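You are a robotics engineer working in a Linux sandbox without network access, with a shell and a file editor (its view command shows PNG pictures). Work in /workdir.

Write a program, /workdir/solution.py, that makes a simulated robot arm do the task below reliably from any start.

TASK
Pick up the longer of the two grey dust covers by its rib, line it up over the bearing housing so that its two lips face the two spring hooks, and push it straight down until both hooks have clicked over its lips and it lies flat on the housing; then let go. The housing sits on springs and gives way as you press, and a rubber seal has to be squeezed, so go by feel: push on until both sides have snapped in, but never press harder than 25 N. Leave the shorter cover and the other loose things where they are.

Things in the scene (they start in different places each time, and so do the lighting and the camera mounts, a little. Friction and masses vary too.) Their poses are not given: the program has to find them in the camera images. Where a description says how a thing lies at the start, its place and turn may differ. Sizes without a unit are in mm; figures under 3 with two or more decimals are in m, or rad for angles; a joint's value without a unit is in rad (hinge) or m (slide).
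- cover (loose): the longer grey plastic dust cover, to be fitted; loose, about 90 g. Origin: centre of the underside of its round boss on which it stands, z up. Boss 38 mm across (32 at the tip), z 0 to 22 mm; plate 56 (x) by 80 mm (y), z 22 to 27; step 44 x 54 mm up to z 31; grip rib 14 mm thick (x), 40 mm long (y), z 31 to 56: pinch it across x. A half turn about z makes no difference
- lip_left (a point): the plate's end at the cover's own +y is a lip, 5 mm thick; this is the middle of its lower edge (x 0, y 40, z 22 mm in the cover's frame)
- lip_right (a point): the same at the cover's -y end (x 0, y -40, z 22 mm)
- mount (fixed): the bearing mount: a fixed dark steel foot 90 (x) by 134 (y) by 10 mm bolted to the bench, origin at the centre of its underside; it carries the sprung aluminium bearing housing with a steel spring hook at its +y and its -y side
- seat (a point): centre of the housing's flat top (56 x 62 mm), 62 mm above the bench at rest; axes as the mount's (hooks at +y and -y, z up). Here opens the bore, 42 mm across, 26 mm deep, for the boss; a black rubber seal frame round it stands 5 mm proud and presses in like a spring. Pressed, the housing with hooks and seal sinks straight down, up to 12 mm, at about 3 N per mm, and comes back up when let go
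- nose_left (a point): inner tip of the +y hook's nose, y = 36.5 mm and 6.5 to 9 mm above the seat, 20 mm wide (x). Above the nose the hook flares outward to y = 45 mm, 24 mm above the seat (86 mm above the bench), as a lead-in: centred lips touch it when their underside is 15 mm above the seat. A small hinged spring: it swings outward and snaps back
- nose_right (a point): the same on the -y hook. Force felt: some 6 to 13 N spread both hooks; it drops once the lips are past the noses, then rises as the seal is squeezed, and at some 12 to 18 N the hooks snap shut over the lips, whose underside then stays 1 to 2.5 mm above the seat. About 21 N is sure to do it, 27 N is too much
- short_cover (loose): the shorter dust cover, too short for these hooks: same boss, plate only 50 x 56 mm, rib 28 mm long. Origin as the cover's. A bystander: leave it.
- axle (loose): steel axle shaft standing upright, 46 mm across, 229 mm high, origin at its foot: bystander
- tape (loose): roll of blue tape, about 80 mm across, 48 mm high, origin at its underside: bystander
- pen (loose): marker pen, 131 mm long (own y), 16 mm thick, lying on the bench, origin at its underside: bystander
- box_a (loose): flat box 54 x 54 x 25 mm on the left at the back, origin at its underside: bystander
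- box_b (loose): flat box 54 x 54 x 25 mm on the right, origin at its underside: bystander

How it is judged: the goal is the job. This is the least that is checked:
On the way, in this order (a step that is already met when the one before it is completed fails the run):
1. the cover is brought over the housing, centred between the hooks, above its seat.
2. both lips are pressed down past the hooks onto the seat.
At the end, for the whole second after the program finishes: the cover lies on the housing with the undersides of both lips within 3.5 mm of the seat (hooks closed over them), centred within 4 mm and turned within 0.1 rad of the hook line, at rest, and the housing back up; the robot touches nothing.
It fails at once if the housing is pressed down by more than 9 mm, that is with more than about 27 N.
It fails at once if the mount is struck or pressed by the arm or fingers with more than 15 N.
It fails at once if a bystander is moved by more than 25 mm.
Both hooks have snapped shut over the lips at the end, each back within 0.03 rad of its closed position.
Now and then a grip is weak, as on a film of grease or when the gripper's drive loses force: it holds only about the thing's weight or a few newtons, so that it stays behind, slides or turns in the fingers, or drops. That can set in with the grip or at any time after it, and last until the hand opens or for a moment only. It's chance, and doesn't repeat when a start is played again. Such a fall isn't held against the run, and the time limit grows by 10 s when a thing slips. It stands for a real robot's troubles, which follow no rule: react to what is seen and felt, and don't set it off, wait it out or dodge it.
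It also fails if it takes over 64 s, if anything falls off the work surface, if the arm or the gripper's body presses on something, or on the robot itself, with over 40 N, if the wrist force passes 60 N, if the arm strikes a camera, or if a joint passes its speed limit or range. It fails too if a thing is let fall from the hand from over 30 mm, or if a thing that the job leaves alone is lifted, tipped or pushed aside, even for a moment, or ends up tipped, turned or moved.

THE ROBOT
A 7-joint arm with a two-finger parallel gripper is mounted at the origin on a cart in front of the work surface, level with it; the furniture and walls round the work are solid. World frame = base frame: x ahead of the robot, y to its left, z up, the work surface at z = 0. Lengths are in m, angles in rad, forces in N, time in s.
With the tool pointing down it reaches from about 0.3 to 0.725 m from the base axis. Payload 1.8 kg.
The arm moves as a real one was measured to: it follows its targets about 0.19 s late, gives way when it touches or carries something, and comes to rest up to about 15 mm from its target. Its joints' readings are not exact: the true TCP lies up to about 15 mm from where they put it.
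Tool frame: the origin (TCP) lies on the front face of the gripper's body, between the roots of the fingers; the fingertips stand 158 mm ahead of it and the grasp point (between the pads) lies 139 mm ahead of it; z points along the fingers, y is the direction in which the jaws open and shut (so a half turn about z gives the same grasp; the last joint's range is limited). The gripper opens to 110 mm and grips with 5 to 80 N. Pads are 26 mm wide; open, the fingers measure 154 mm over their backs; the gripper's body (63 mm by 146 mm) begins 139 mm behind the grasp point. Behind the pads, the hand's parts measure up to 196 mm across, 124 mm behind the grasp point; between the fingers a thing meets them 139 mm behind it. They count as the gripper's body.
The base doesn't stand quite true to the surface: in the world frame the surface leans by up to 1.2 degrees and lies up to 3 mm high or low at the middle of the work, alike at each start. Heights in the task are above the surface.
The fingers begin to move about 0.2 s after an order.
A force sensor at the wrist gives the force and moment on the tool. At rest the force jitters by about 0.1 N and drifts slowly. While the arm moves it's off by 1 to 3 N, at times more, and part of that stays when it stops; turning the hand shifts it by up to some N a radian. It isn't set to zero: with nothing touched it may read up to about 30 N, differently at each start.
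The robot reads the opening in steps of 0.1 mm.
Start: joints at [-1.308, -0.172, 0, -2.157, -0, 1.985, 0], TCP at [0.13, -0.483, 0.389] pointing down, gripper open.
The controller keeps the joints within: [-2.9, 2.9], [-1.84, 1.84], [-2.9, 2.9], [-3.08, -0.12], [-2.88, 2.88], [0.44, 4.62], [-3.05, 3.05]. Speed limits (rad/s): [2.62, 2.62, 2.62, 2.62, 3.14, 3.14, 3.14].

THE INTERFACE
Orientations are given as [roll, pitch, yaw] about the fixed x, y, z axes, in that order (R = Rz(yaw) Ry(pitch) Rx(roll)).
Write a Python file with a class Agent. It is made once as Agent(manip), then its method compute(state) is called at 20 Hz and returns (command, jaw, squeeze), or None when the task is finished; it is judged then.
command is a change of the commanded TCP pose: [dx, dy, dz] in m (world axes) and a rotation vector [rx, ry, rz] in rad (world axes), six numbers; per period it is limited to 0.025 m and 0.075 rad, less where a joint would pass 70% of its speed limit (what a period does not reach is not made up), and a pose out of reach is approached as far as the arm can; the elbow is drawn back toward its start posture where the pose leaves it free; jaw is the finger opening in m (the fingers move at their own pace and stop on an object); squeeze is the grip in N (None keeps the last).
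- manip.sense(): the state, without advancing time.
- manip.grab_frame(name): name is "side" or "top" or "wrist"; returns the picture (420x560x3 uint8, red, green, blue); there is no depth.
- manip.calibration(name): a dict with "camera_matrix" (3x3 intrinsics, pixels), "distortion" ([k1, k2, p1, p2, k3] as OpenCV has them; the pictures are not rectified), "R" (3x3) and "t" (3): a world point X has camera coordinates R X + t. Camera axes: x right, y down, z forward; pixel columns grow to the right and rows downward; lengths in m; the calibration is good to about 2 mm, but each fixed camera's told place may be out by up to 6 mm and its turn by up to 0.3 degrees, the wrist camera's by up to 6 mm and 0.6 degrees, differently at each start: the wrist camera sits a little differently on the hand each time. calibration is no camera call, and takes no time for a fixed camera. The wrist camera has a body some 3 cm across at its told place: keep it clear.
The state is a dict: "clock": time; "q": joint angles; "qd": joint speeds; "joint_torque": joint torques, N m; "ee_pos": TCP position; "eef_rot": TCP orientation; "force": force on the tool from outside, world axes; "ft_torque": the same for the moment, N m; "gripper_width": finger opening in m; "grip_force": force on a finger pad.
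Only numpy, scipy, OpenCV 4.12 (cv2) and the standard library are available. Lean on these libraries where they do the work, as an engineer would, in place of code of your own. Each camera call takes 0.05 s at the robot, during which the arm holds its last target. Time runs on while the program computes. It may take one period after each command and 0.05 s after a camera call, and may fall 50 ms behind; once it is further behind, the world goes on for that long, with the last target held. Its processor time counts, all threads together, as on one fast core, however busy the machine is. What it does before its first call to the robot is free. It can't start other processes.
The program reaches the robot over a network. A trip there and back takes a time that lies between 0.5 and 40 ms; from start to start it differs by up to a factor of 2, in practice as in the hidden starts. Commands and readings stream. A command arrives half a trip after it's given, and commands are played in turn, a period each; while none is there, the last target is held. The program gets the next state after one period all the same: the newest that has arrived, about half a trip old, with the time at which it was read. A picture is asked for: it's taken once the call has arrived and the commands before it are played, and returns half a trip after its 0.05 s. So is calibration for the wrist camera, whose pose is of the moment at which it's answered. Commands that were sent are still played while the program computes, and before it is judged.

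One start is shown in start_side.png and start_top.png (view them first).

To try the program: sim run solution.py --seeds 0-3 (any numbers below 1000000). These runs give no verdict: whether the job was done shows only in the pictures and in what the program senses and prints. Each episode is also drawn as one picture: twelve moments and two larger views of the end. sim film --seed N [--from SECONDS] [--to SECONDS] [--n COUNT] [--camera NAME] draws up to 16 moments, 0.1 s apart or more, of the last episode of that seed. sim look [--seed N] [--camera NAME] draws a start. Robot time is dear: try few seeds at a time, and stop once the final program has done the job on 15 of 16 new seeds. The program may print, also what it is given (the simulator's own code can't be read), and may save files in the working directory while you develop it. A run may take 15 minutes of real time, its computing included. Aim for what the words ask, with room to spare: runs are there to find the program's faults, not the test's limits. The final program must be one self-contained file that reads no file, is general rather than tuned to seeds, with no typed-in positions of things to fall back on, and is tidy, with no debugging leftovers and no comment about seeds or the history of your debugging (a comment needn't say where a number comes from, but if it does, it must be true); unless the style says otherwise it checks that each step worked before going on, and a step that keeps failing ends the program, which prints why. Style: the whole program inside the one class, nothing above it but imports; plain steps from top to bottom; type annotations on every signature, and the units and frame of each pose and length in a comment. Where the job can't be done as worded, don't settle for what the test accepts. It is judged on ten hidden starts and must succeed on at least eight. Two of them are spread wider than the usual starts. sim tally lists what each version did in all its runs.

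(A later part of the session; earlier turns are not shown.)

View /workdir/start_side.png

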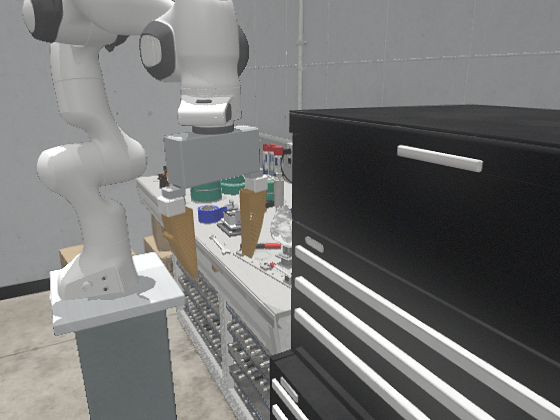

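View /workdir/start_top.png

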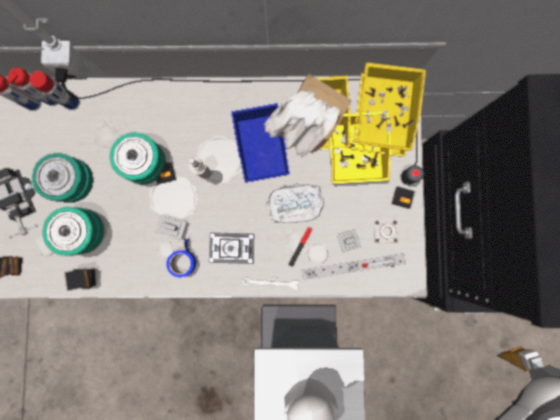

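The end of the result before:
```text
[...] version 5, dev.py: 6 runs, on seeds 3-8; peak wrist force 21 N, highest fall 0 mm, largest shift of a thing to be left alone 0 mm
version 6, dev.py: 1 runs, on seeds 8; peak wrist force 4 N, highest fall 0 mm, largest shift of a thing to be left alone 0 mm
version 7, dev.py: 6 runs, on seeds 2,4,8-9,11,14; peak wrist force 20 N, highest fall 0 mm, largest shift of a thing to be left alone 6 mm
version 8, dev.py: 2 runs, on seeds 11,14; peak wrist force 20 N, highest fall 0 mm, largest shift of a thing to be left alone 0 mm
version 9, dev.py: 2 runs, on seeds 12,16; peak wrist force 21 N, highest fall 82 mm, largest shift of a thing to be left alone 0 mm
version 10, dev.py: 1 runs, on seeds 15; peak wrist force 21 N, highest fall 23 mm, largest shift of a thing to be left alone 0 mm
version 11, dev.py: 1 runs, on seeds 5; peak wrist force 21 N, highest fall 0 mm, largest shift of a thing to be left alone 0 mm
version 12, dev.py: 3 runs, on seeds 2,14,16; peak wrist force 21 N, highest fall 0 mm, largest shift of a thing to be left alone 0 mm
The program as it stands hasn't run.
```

```bash
cd /workdir && sim run solution.py --seeds 100-103
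```

```text
seed 100: ran (31.56 s, 0.78 s of it while the program computed)
  peaks (forces smoothed over 0.04 s; joint_speed as a share of its limit): {'wrist_N': 19.99, 'joint_speed': 0.54}
  printed:
      5.1 s  mount at [0.478 0.351 0.001]: 97% of its outline fits
      9.2 s  cover at [0.588 0.326 0.007]: 100% of its outline fits
      9.2 s  the axle stands close by, at [0.694 0.291 0.011]
     27.2 s  pressed with up to 21.0 N, the boss's tip 25 mm below the unpressed seat
     30.3 s  the hooks' tips stand [0. 0.] mm outside their closed places
     30.3 s  done: both hooks are shut over the lips
seed 101: ran (29.6 s, 0.78 s of it while the program computed)
  peaks (forces smoothed over 0.04 s; joint_speed as a share of its limit): {'wrist_N': 19.65, 'joint_speed': 0.45}
  printed:
      5.3 s  mount at [0.611 0.326 0.004]: 100% of its outline fits
      7.5 s  cover at [0.413 0.342 0.007]: 100% of its outline fits
     25.1 s  pressed with up to 20.7 N, the boss's tip 27 mm below the unpressed seat
     28.3 s  the hooks' tips stand [0.2 0.2] mm outside their closed places
     28.3 s  done: both hooks are shut over the lips
seed 102: ran (28.07 s, 0.78 s of it while the program computed)
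  peaks (forces smoothed over 0.04 s; joint_speed as a share of its limit): {'wrist_N': 20.14, 'joint_speed': 0.56}
  printed:
      4.9 s  mount at [0.451 0.272 0.002]: 100% of its outline fits
      7.7 s  cover at [ 0.572 -0.125  0.013]: 100% of its outline fits
     23.6 s  pressed with up to 21.0 N, the boss's tip 23 mm below the unpressed seat
     26.8 s  the hooks' tips stand [ 0.  -0.2] mm outside their closed places
     26.8 s  done: both hooks are shut over the lips
seed 103: ran (28.31 s, 0.57 s of it while the program computed)
  peaks (forces smoothed over 0.04 s; joint_speed as a share of its limit): {'wrist_N': 20.16, 'joint_speed': 0.36}
  printed:
      4.7 s  mount at [0.49  0.253 0.   ]: 100% of its outline fits
      7.3 s  cover at [0.578 0.363 0.005]: 100% of its outline fits
     23.8 s  pressed with up to 20.8 N, the boss's tip 25 mm below the unpressed seat
     27.0 s  the hooks' tips stand [-0.2  0.2] mm outside their closed places
     27.0 s  done: both hooks are shut over the lips
seed 100 drawn, picture: /workdir/pics/film_32_100.png
seed 101 drawn, picture: /workdir/pics/film_32_101.png
seed 102 drawn, picture: /workdir/pics/film_32_102.png
seed 103 drawn, picture: /workdir/pics/film_32_103.png
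4 run
```

```bash
cd /workdir && cat > ends.py <<'E'
import cv2,sys,numpy as np,glob
ims=[]
for s in sys.argv[1:]:
    f=sorted(glob.glob(f'pics/film_*_{s}.png'),key=lambda f:int(f.split('_')[1]))[-1]
    im=cv2.imread(f)[675:]
    w=cv2.resize(im[100:290,195:385],(450,450),interpolation=cv2.INTER_CUBIC)
    t=np.hstack([w,im[:450,600:]]); cv2.putText(t,s,(5,25),0,.8,(0,255,255),2); ims.append(t)
if len(ims)%2: ims.append(ims[0]*0)
cv2.imwrite('ends.png',np.vstack([np.hstack(ims[i:i+2]) for i in range(0,len(ims),2)]))
E
python3 ends.py 100 101 102 103
```

View /workdir/ends.png

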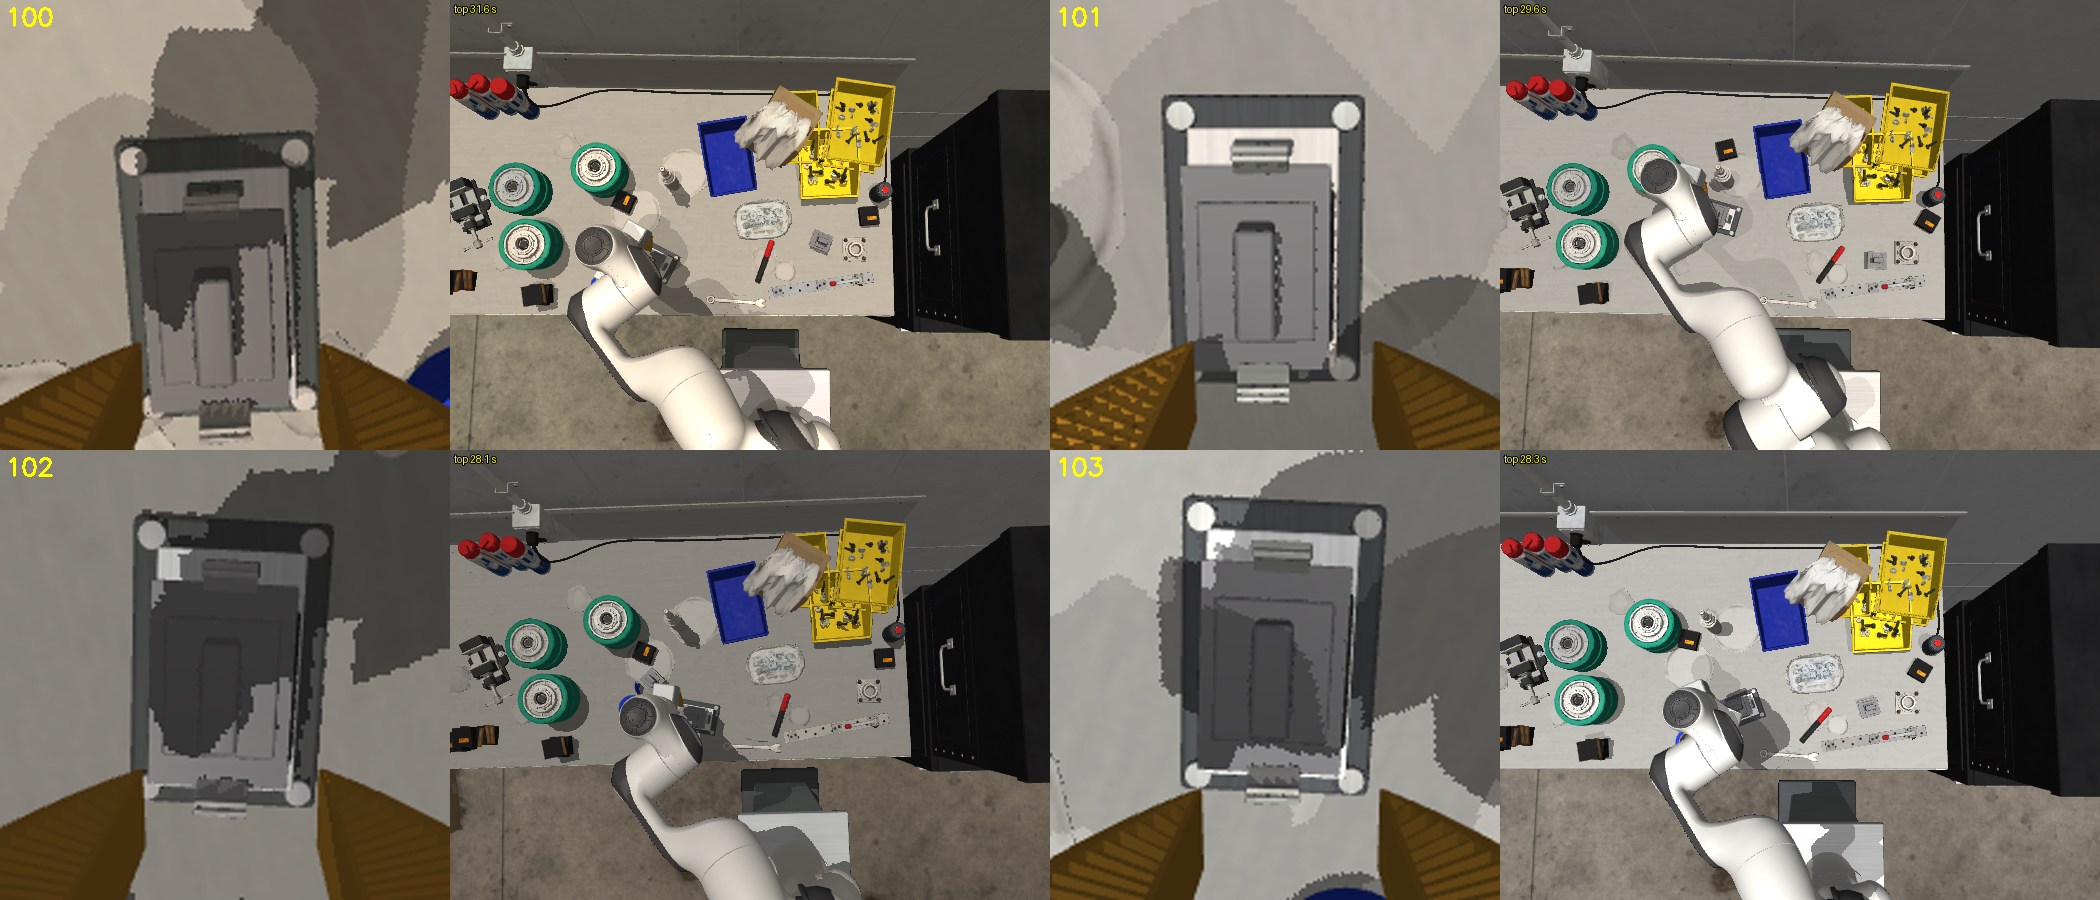

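```bash
cd /workdir && sim run solution.py --seeds 104-107 && python3 ends.py 104 105 106 107
```

View /workdir/ends.png

```text
seed 104: ran (26.45 s, 0.77 s of it while the program computed)
  peaks (forces smoothed over 0.04 s; joint_speed as a share of its limit): {'wrist_N': 20.32, 'joint_speed': 0.45}
  printed:
      4.7 s  mount at [0.481 0.22  0.004]: 97% of its outline fits
      6.4 s  cover at [0.562 0.425 0.009]: 100% of its outline fits
     22.1 s  pressed with up to 21.0 N, the boss's tip 25 mm below the unpressed seat
     25.1 s  the hooks' tips stand [0.5 0. ] mm outside their closed places
     25.1 s  done: both hooks are shut over the lips
seed 105: ran (29.72 s, 0.75 s of it while the program computed)
  peaks (forces smoothed over 0.04 s; joint_speed as a share of its limit): {'wrist_N': 20.21, 'joint_speed': 0.42}
  printed:
      5.1 s  mount at [0.562 0.291 0.002]: 100% of its outline fits
      7.3 s  cover at [ 0.565 -0.139  0.01 ]: 100% of its outline fits
     25.1 s  pressed with up to 20.8 N, the boss's tip 24 mm below the unpressed seat
     28.4 s  the hooks' tips stand [-0.5  0. ] mm outside their closed places
     28.4 s  done: both hooks are shut over the lips
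seed 106: ran (27.24 s, 0.77 s of it while the program computed)
  peaks (forces smoothed over 0.04 s; joint_speed as a share of its limit): {'wrist_N': 20.48, 'joint_speed': 0.43}
  printed:
      5.1 s  mount at [0.604 0.283 0.005]: 97% of its outline fits
      6.8 s  cover at [0.478 0.497 0.006]: 100% of its outline fits
     22.7 s  pressed with up to 20.9 N, the boss's tip 31 mm below the unpressed seat
     25.9 s  the hooks' tips stand [0. 0.] mm outside their closed places
     25.9 s  done: both hooks are shut over the lips
seed 107: ran (28.45 s, 0.81 s of it while the program computed)
  peaks (forces smoothed over 0.04 s; joint_speed as a share of its limit): {'wrist_N': 20.17, 'joint_speed': 0.34}
  printed:
      4.9 s  mount at [0.431 0.282 0.001]: 97% of its outline fits
      7.2 s  cover at [ 0.507 -0.159  0.01 ]: 100% of its outline fits
     24.1 s  pressed with up to 21.0 N, the boss's tip 24 mm below the unpressed seat
     27.1 s  the hooks' tips stand [-0.5  0.2] mm outside their closed places
     27.1 s  done: both hooks are shut over the lips
seed 104 drawn, picture: /workdir/pics/film_36_104.png
seed 105 drawn, picture: /workdir/pics/film_36_105.png
seed 106 drawn, picture: /workdir/pics/film_36_106.png
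seed 107 drawn, picture: /workdir/pics/film_36_107.png
4 run
```

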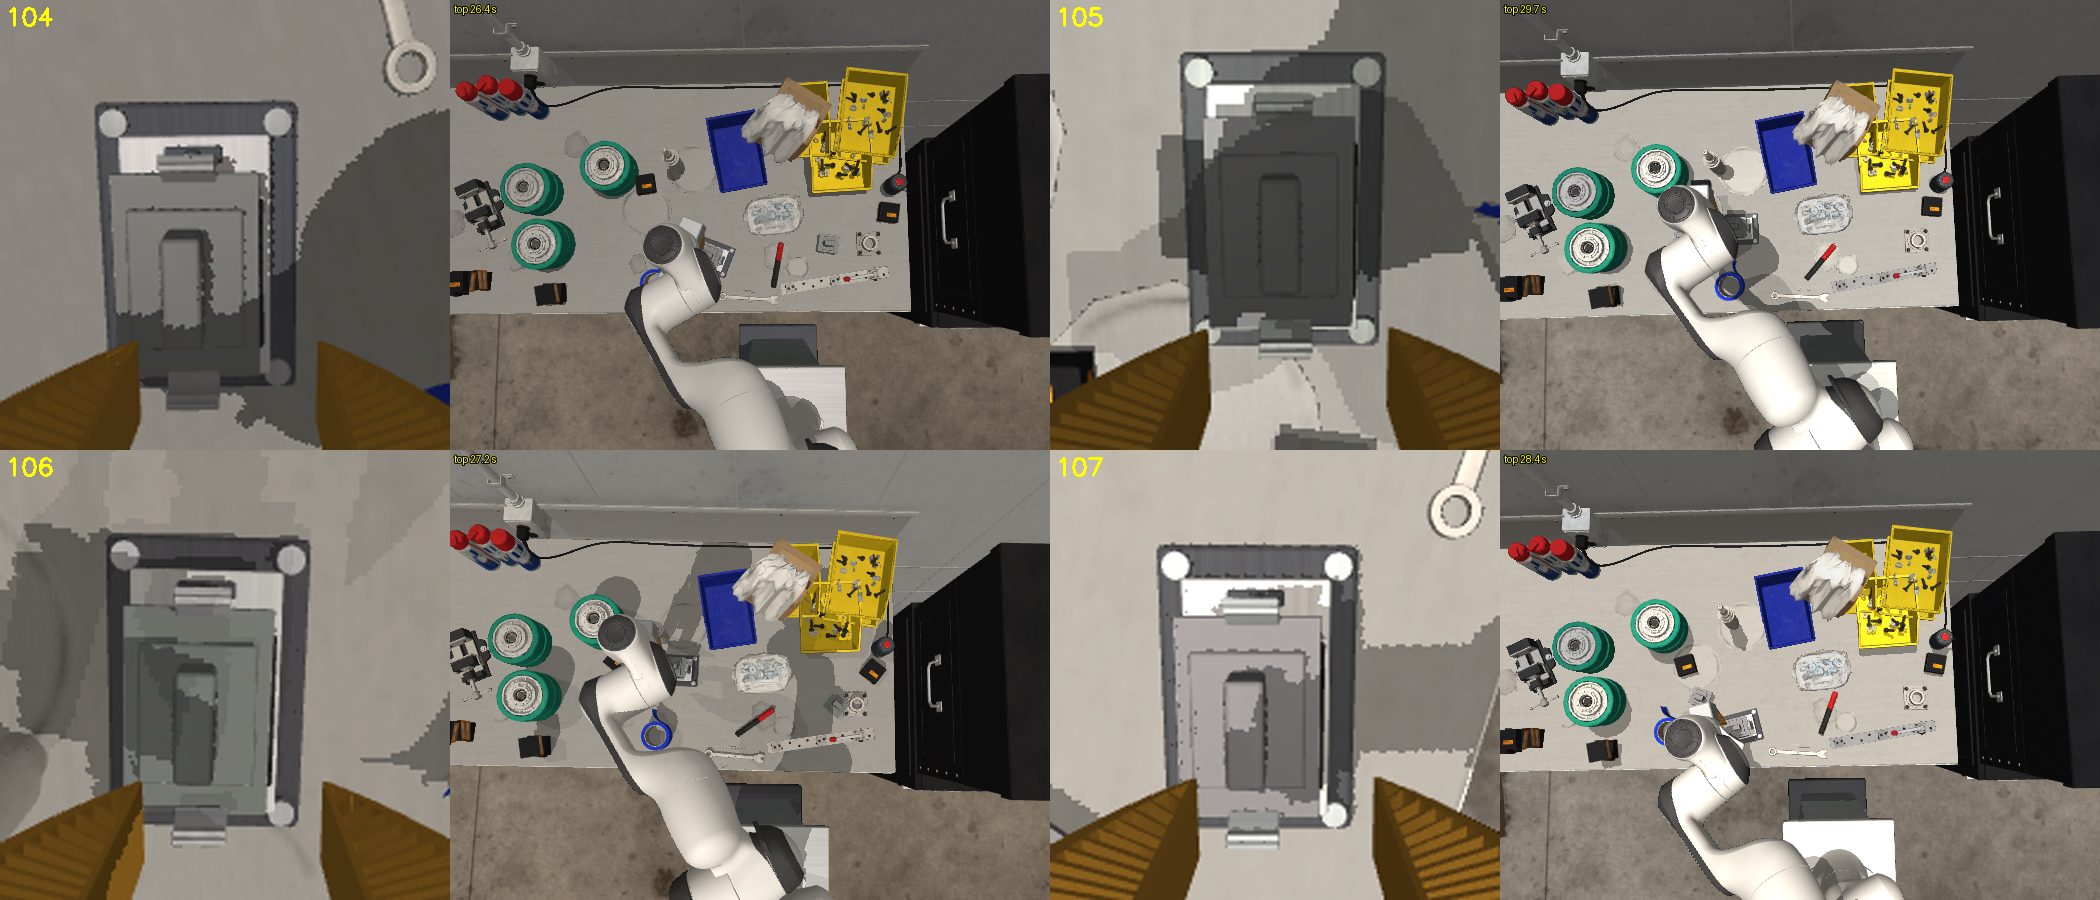

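```bash
cd /workdir && sim tally | tail -2; sim run solution.py --seeds 108-111 && python3 ends.py 108 109 110 111; sim tally | tail -2
```

View /workdir/ends.png

```text
version 12, dev.py: 3 runs, on seeds 2,14,16; peak wrist force 21 N, highest fall 0 mm, largest shift of a thing to be left alone 0 mm
version 13, solution.py as it stands: 8 runs, on seeds 100-107; peak wrist force 20 N, highest fall 0 mm, largest shift of a thing to be left alone 0 mm
seed 108: ran (35.98 s, 0.79 s of it while the program computed)
  peaks (forces smoothed over 0.04 s; joint_speed as a share of its limit): {'wrist_N': 19.79, 'joint_speed': 0.6}
  printed:
      5.2 s  mount at [0.456 0.349 0.   ]: 92% of its outline fits
      7.7 s  cover at [ 0.517 -0.149  0.01 ]: 100% of its outline fits
     21.6 s  a lip has landed on top of a hook; shifting away from it
     31.5 s  pressed with up to 21.0 N, the boss's tip 23 mm below the unpressed seat
     34.7 s  the hooks' tips stand [ 0.2 -0.2] mm outside their closed places
     34.7 s  done: both hooks are shut over the lips
seed 109: ran (25.49 s, 0.8 s of it while the program computed)
  peaks (forces smoothed over 0.04 s; joint_speed as a share of its limit): {'wrist_N': 20.24, 'joint_speed': 0.41}
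  printed:
      5.2 s  mount at [0.471 0.352 0.001]: 95% of its outline fits
      6.7 s  cover at [0.596 0.339 0.008]: 100% of its outline fits
     21.1 s  pressed with up to 21.0 N, the boss's tip 24 mm below the unpressed seat
     24.2 s  the hooks' tips stand [0.2 0. ] mm outside their closed places
     24.2 s  done: both hooks are shut over the lips
seed 110: ran (30.08 s, 0.75 s of it while the program computed)
  peaks (forces smoothed over 0.04 s; joint_speed as a share of its limit): {'wrist_N': 19.76, 'joint_speed': 0.34}
  printed:
      4.7 s  mount at [0.507 0.215 0.005]: 98% of its outline fits
      8.5 s  cover at [0.435 0.334 0.007]: 100% of its outline fits
     25.7 s  pressed with up to 20.9 N, the boss's tip 26 mm below the unpressed seat
     28.8 s  the hooks' tips stand [-0.2  0.2] mm outside their closed places
     28.8 s  done: both hooks are shut over the lips
seed 111: ran (35.1 s, 0.91 s of it while the program computed)
  peaks (forces smoothed over 0.04 s; joint_speed as a share of its limit): {'wrist_N': 19.56, 'joint_speed': 0.4}
  printed:
      4.8 s  mount at [0.577 0.195 0.006]: 98% of its outline fits
      7.5 s  cover at [0.471 0.306 0.008]: 100% of its outline fits
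     10.9 s  slip: the grip is weak
     13.0 s  cover at [0.471 0.303 0.007]: 100% of its outline fits
     30.7 s  pressed with up to 21.1 N, the boss's tip 26 mm below the unpressed seat
     33.8 s  the hooks' tips stand [-0.2  0.2] mm outside their closed places
     33.8 s  done: both hooks are shut over the lips
seed 108 drawn, picture: /workdir/pics/film_40_108.png
seed 109 drawn, picture: /workdir/pics/film_40_109.png
seed 110 drawn, picture: /workdir/pics/film_40_110.png
seed 111 drawn, picture: /workdir/pics/film_40_111.png
4 run
version 12, dev.py: 3 runs, on seeds 2,14,16; peak wrist force 21 N, highest fall 0 mm, largest shift of a thing to be left alone 0 mm
version 13, solution.py as it stands: 12 runs, on seeds 100-111; peak wrist force 20 N, highest fall 0 mm, largest shift of a thing to be left alone 0 mm
```

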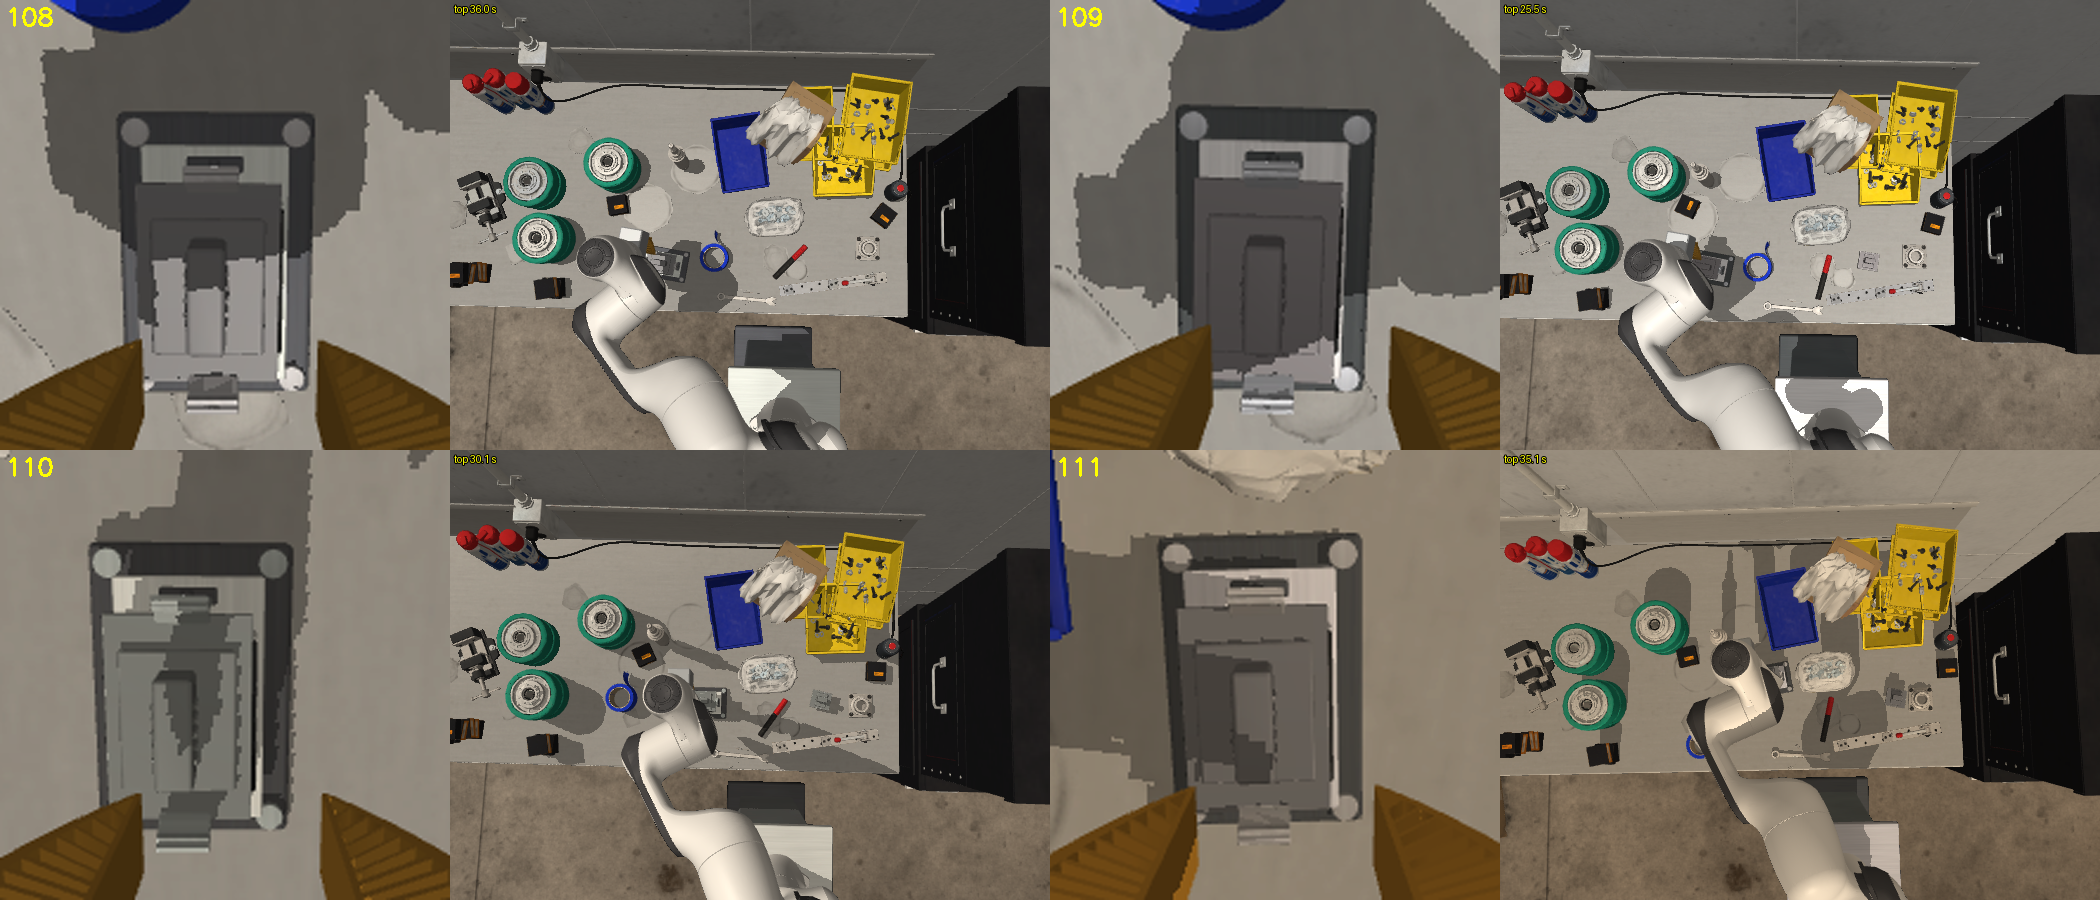

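```bash
cd /workdir && sim run solution.py --seeds 112-115 && python3 ends.py 112 113 114 115; sim tally | tail -1
```

View /workdir/ends.png

```text
seed 112: ran (29.03 s, 0.86 s of it while the program computed)
  peaks (forces smoothed over 0.04 s; joint_speed as a share of its limit): {'wrist_N': 20.13, 'joint_speed': 0.41}
  printed:
      5.0 s  mount at [0.578 0.234 0.004]: 100% of its outline fits
      8.1 s  cover at [0.454 0.478 0.005]: 100% of its outline fits
     24.5 s  pressed with up to 21.1 N, the boss's tip 26 mm below the unpressed seat
     27.7 s  the hooks' tips stand [-0.5  0.5] mm outside their closed places
     27.7 s  done: both hooks are shut over the lips
seed 113: ran (29.16 s, 0.88 s of it while the program computed)
  peaks (forces smoothed over 0.04 s; joint_speed as a share of its limit): {'wrist_N': 20.05, 'joint_speed': 0.43}
  printed:
      4.9 s  mount at [0.552 0.197 0.005]: 100% of its outline fits
      6.7 s  cover at [ 0.459 -0.056  0.011]: 100% of its outline fits
     24.6 s  pressed with up to 20.8 N, the boss's tip 28 mm below the unpressed seat
     27.9 s  the hooks' tips stand [-0.2  0.2] mm outside their closed places
     27.9 s  done: both hooks are shut over the lips
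seed 114: ran (31.42 s, 0.99 s of it while the program computed)
  peaks (forces smoothed over 0.04 s; joint_speed as a share of its limit): {'wrist_N': 20.35, 'joint_speed': 0.32}
  printed:
      4.7 s  mount at [0.514 0.189 0.003]: 98% of its outline fits
      6.3 s  cover at [0.587 0.392 0.007]: 100% of its outline fits
      9.9 s  slip: the grip is weak
     12.0 s  cover at [0.587 0.393 0.006]: 100% of its outline fits
     27.0 s  pressed with up to 21.1 N, the boss's tip 26 mm below the unpressed seat
     30.1 s  the hooks' tips stand [0.  0.2] mm outside their closed places
     30.1 s  done: both hooks are shut over the lips
seed 115: ran (28.83 s, 0.78 s of it while the program computed)
  peaks (forces smoothed over 0.04 s; joint_speed as a share of its limit): {'wrist_N': 20.22, 'joint_speed': 0.43}
  printed:
      5.1 s  mount at [0.623 0.281 0.005]: 97% of its outline fits
      7.2 s  cover at [ 0.458 -0.085  0.011]: 100% of its outline fits
     24.3 s  pressed with up to 21.2 N, the boss's tip 24 mm below the unpressed seat
     27.5 s  the hooks' tips stand [-0.2  0.2] mm outside their closed places
     27.5 s  done: both hooks are shut over the lips
seed 112 drawn, picture: /workdir/pics/film_44_112.png
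seed 113 drawn, picture: /workdir/pics/film_44_113.png
seed 114 drawn, picture: /workdir/pics/film_44_114.png
seed 115 drawn, picture: /workdir/pics/film_44_115.png
4 run
version 13, solution.py as it stands: 16 runs, on seeds 100-115; peak wrist force 20 N, highest fall 0 mm, largest shift of a thing to be left alone 0 mm
```

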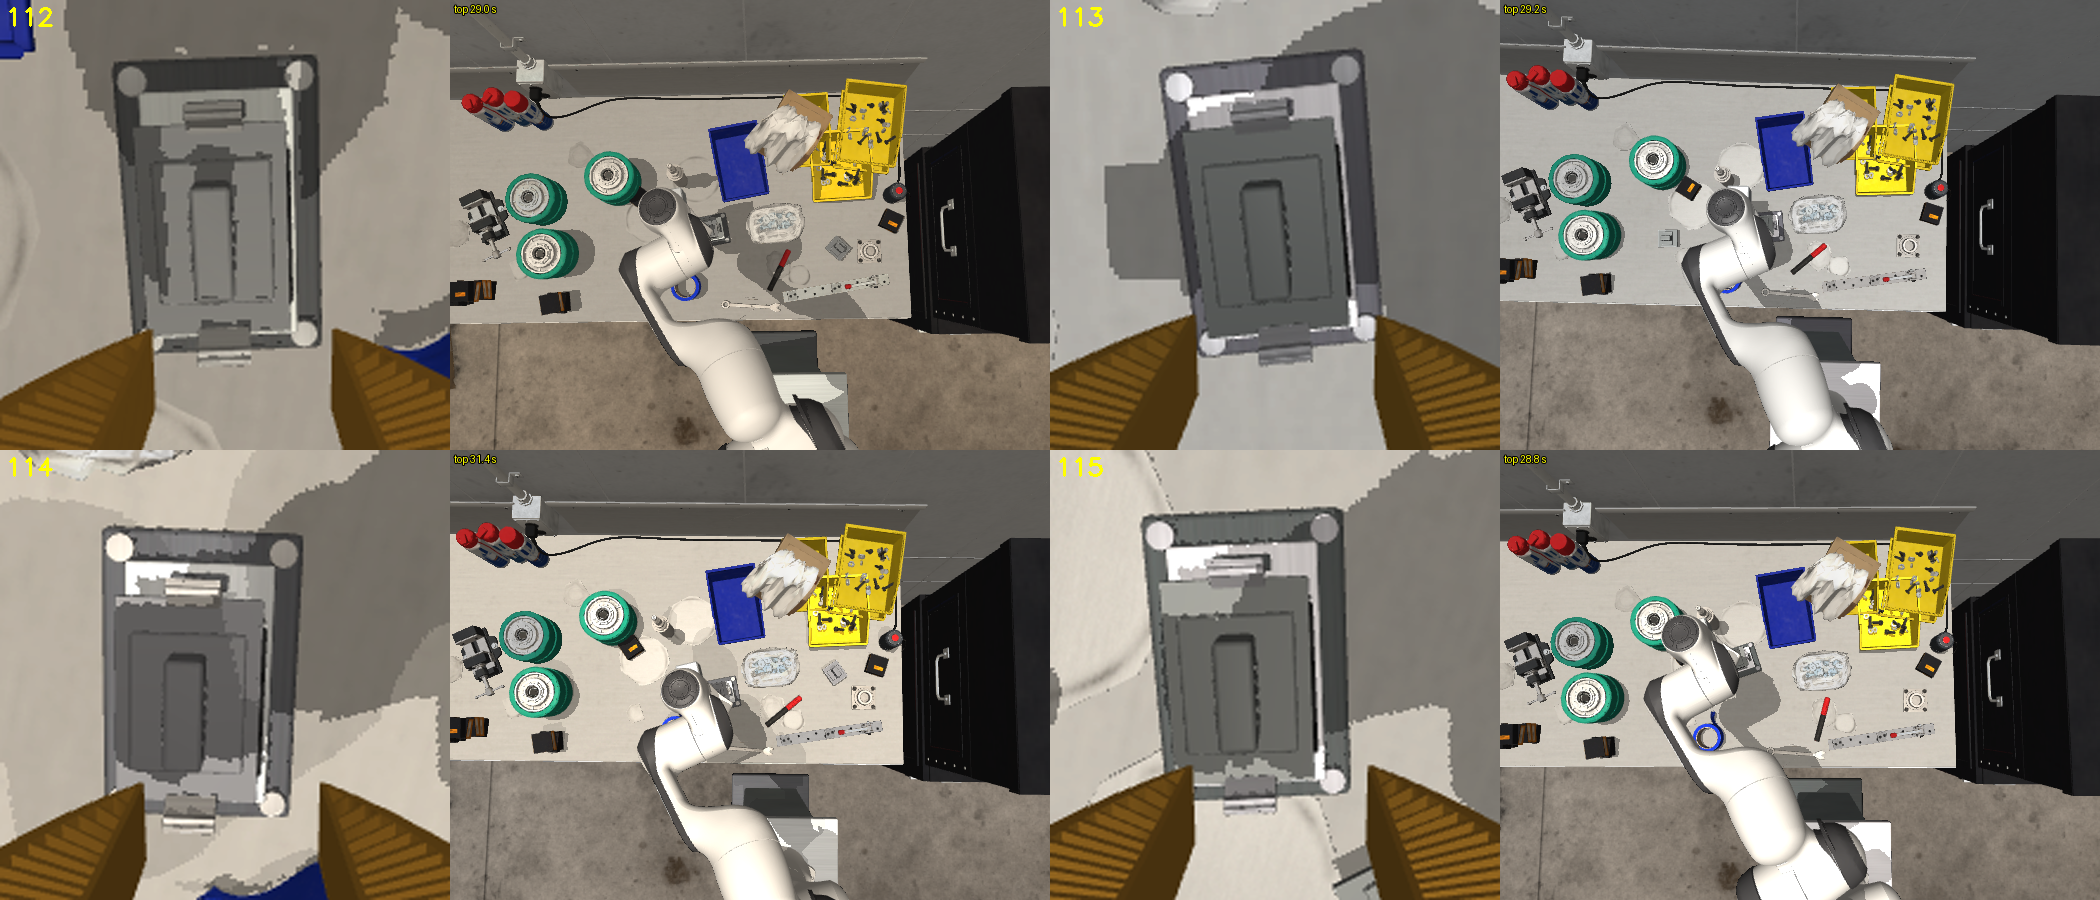

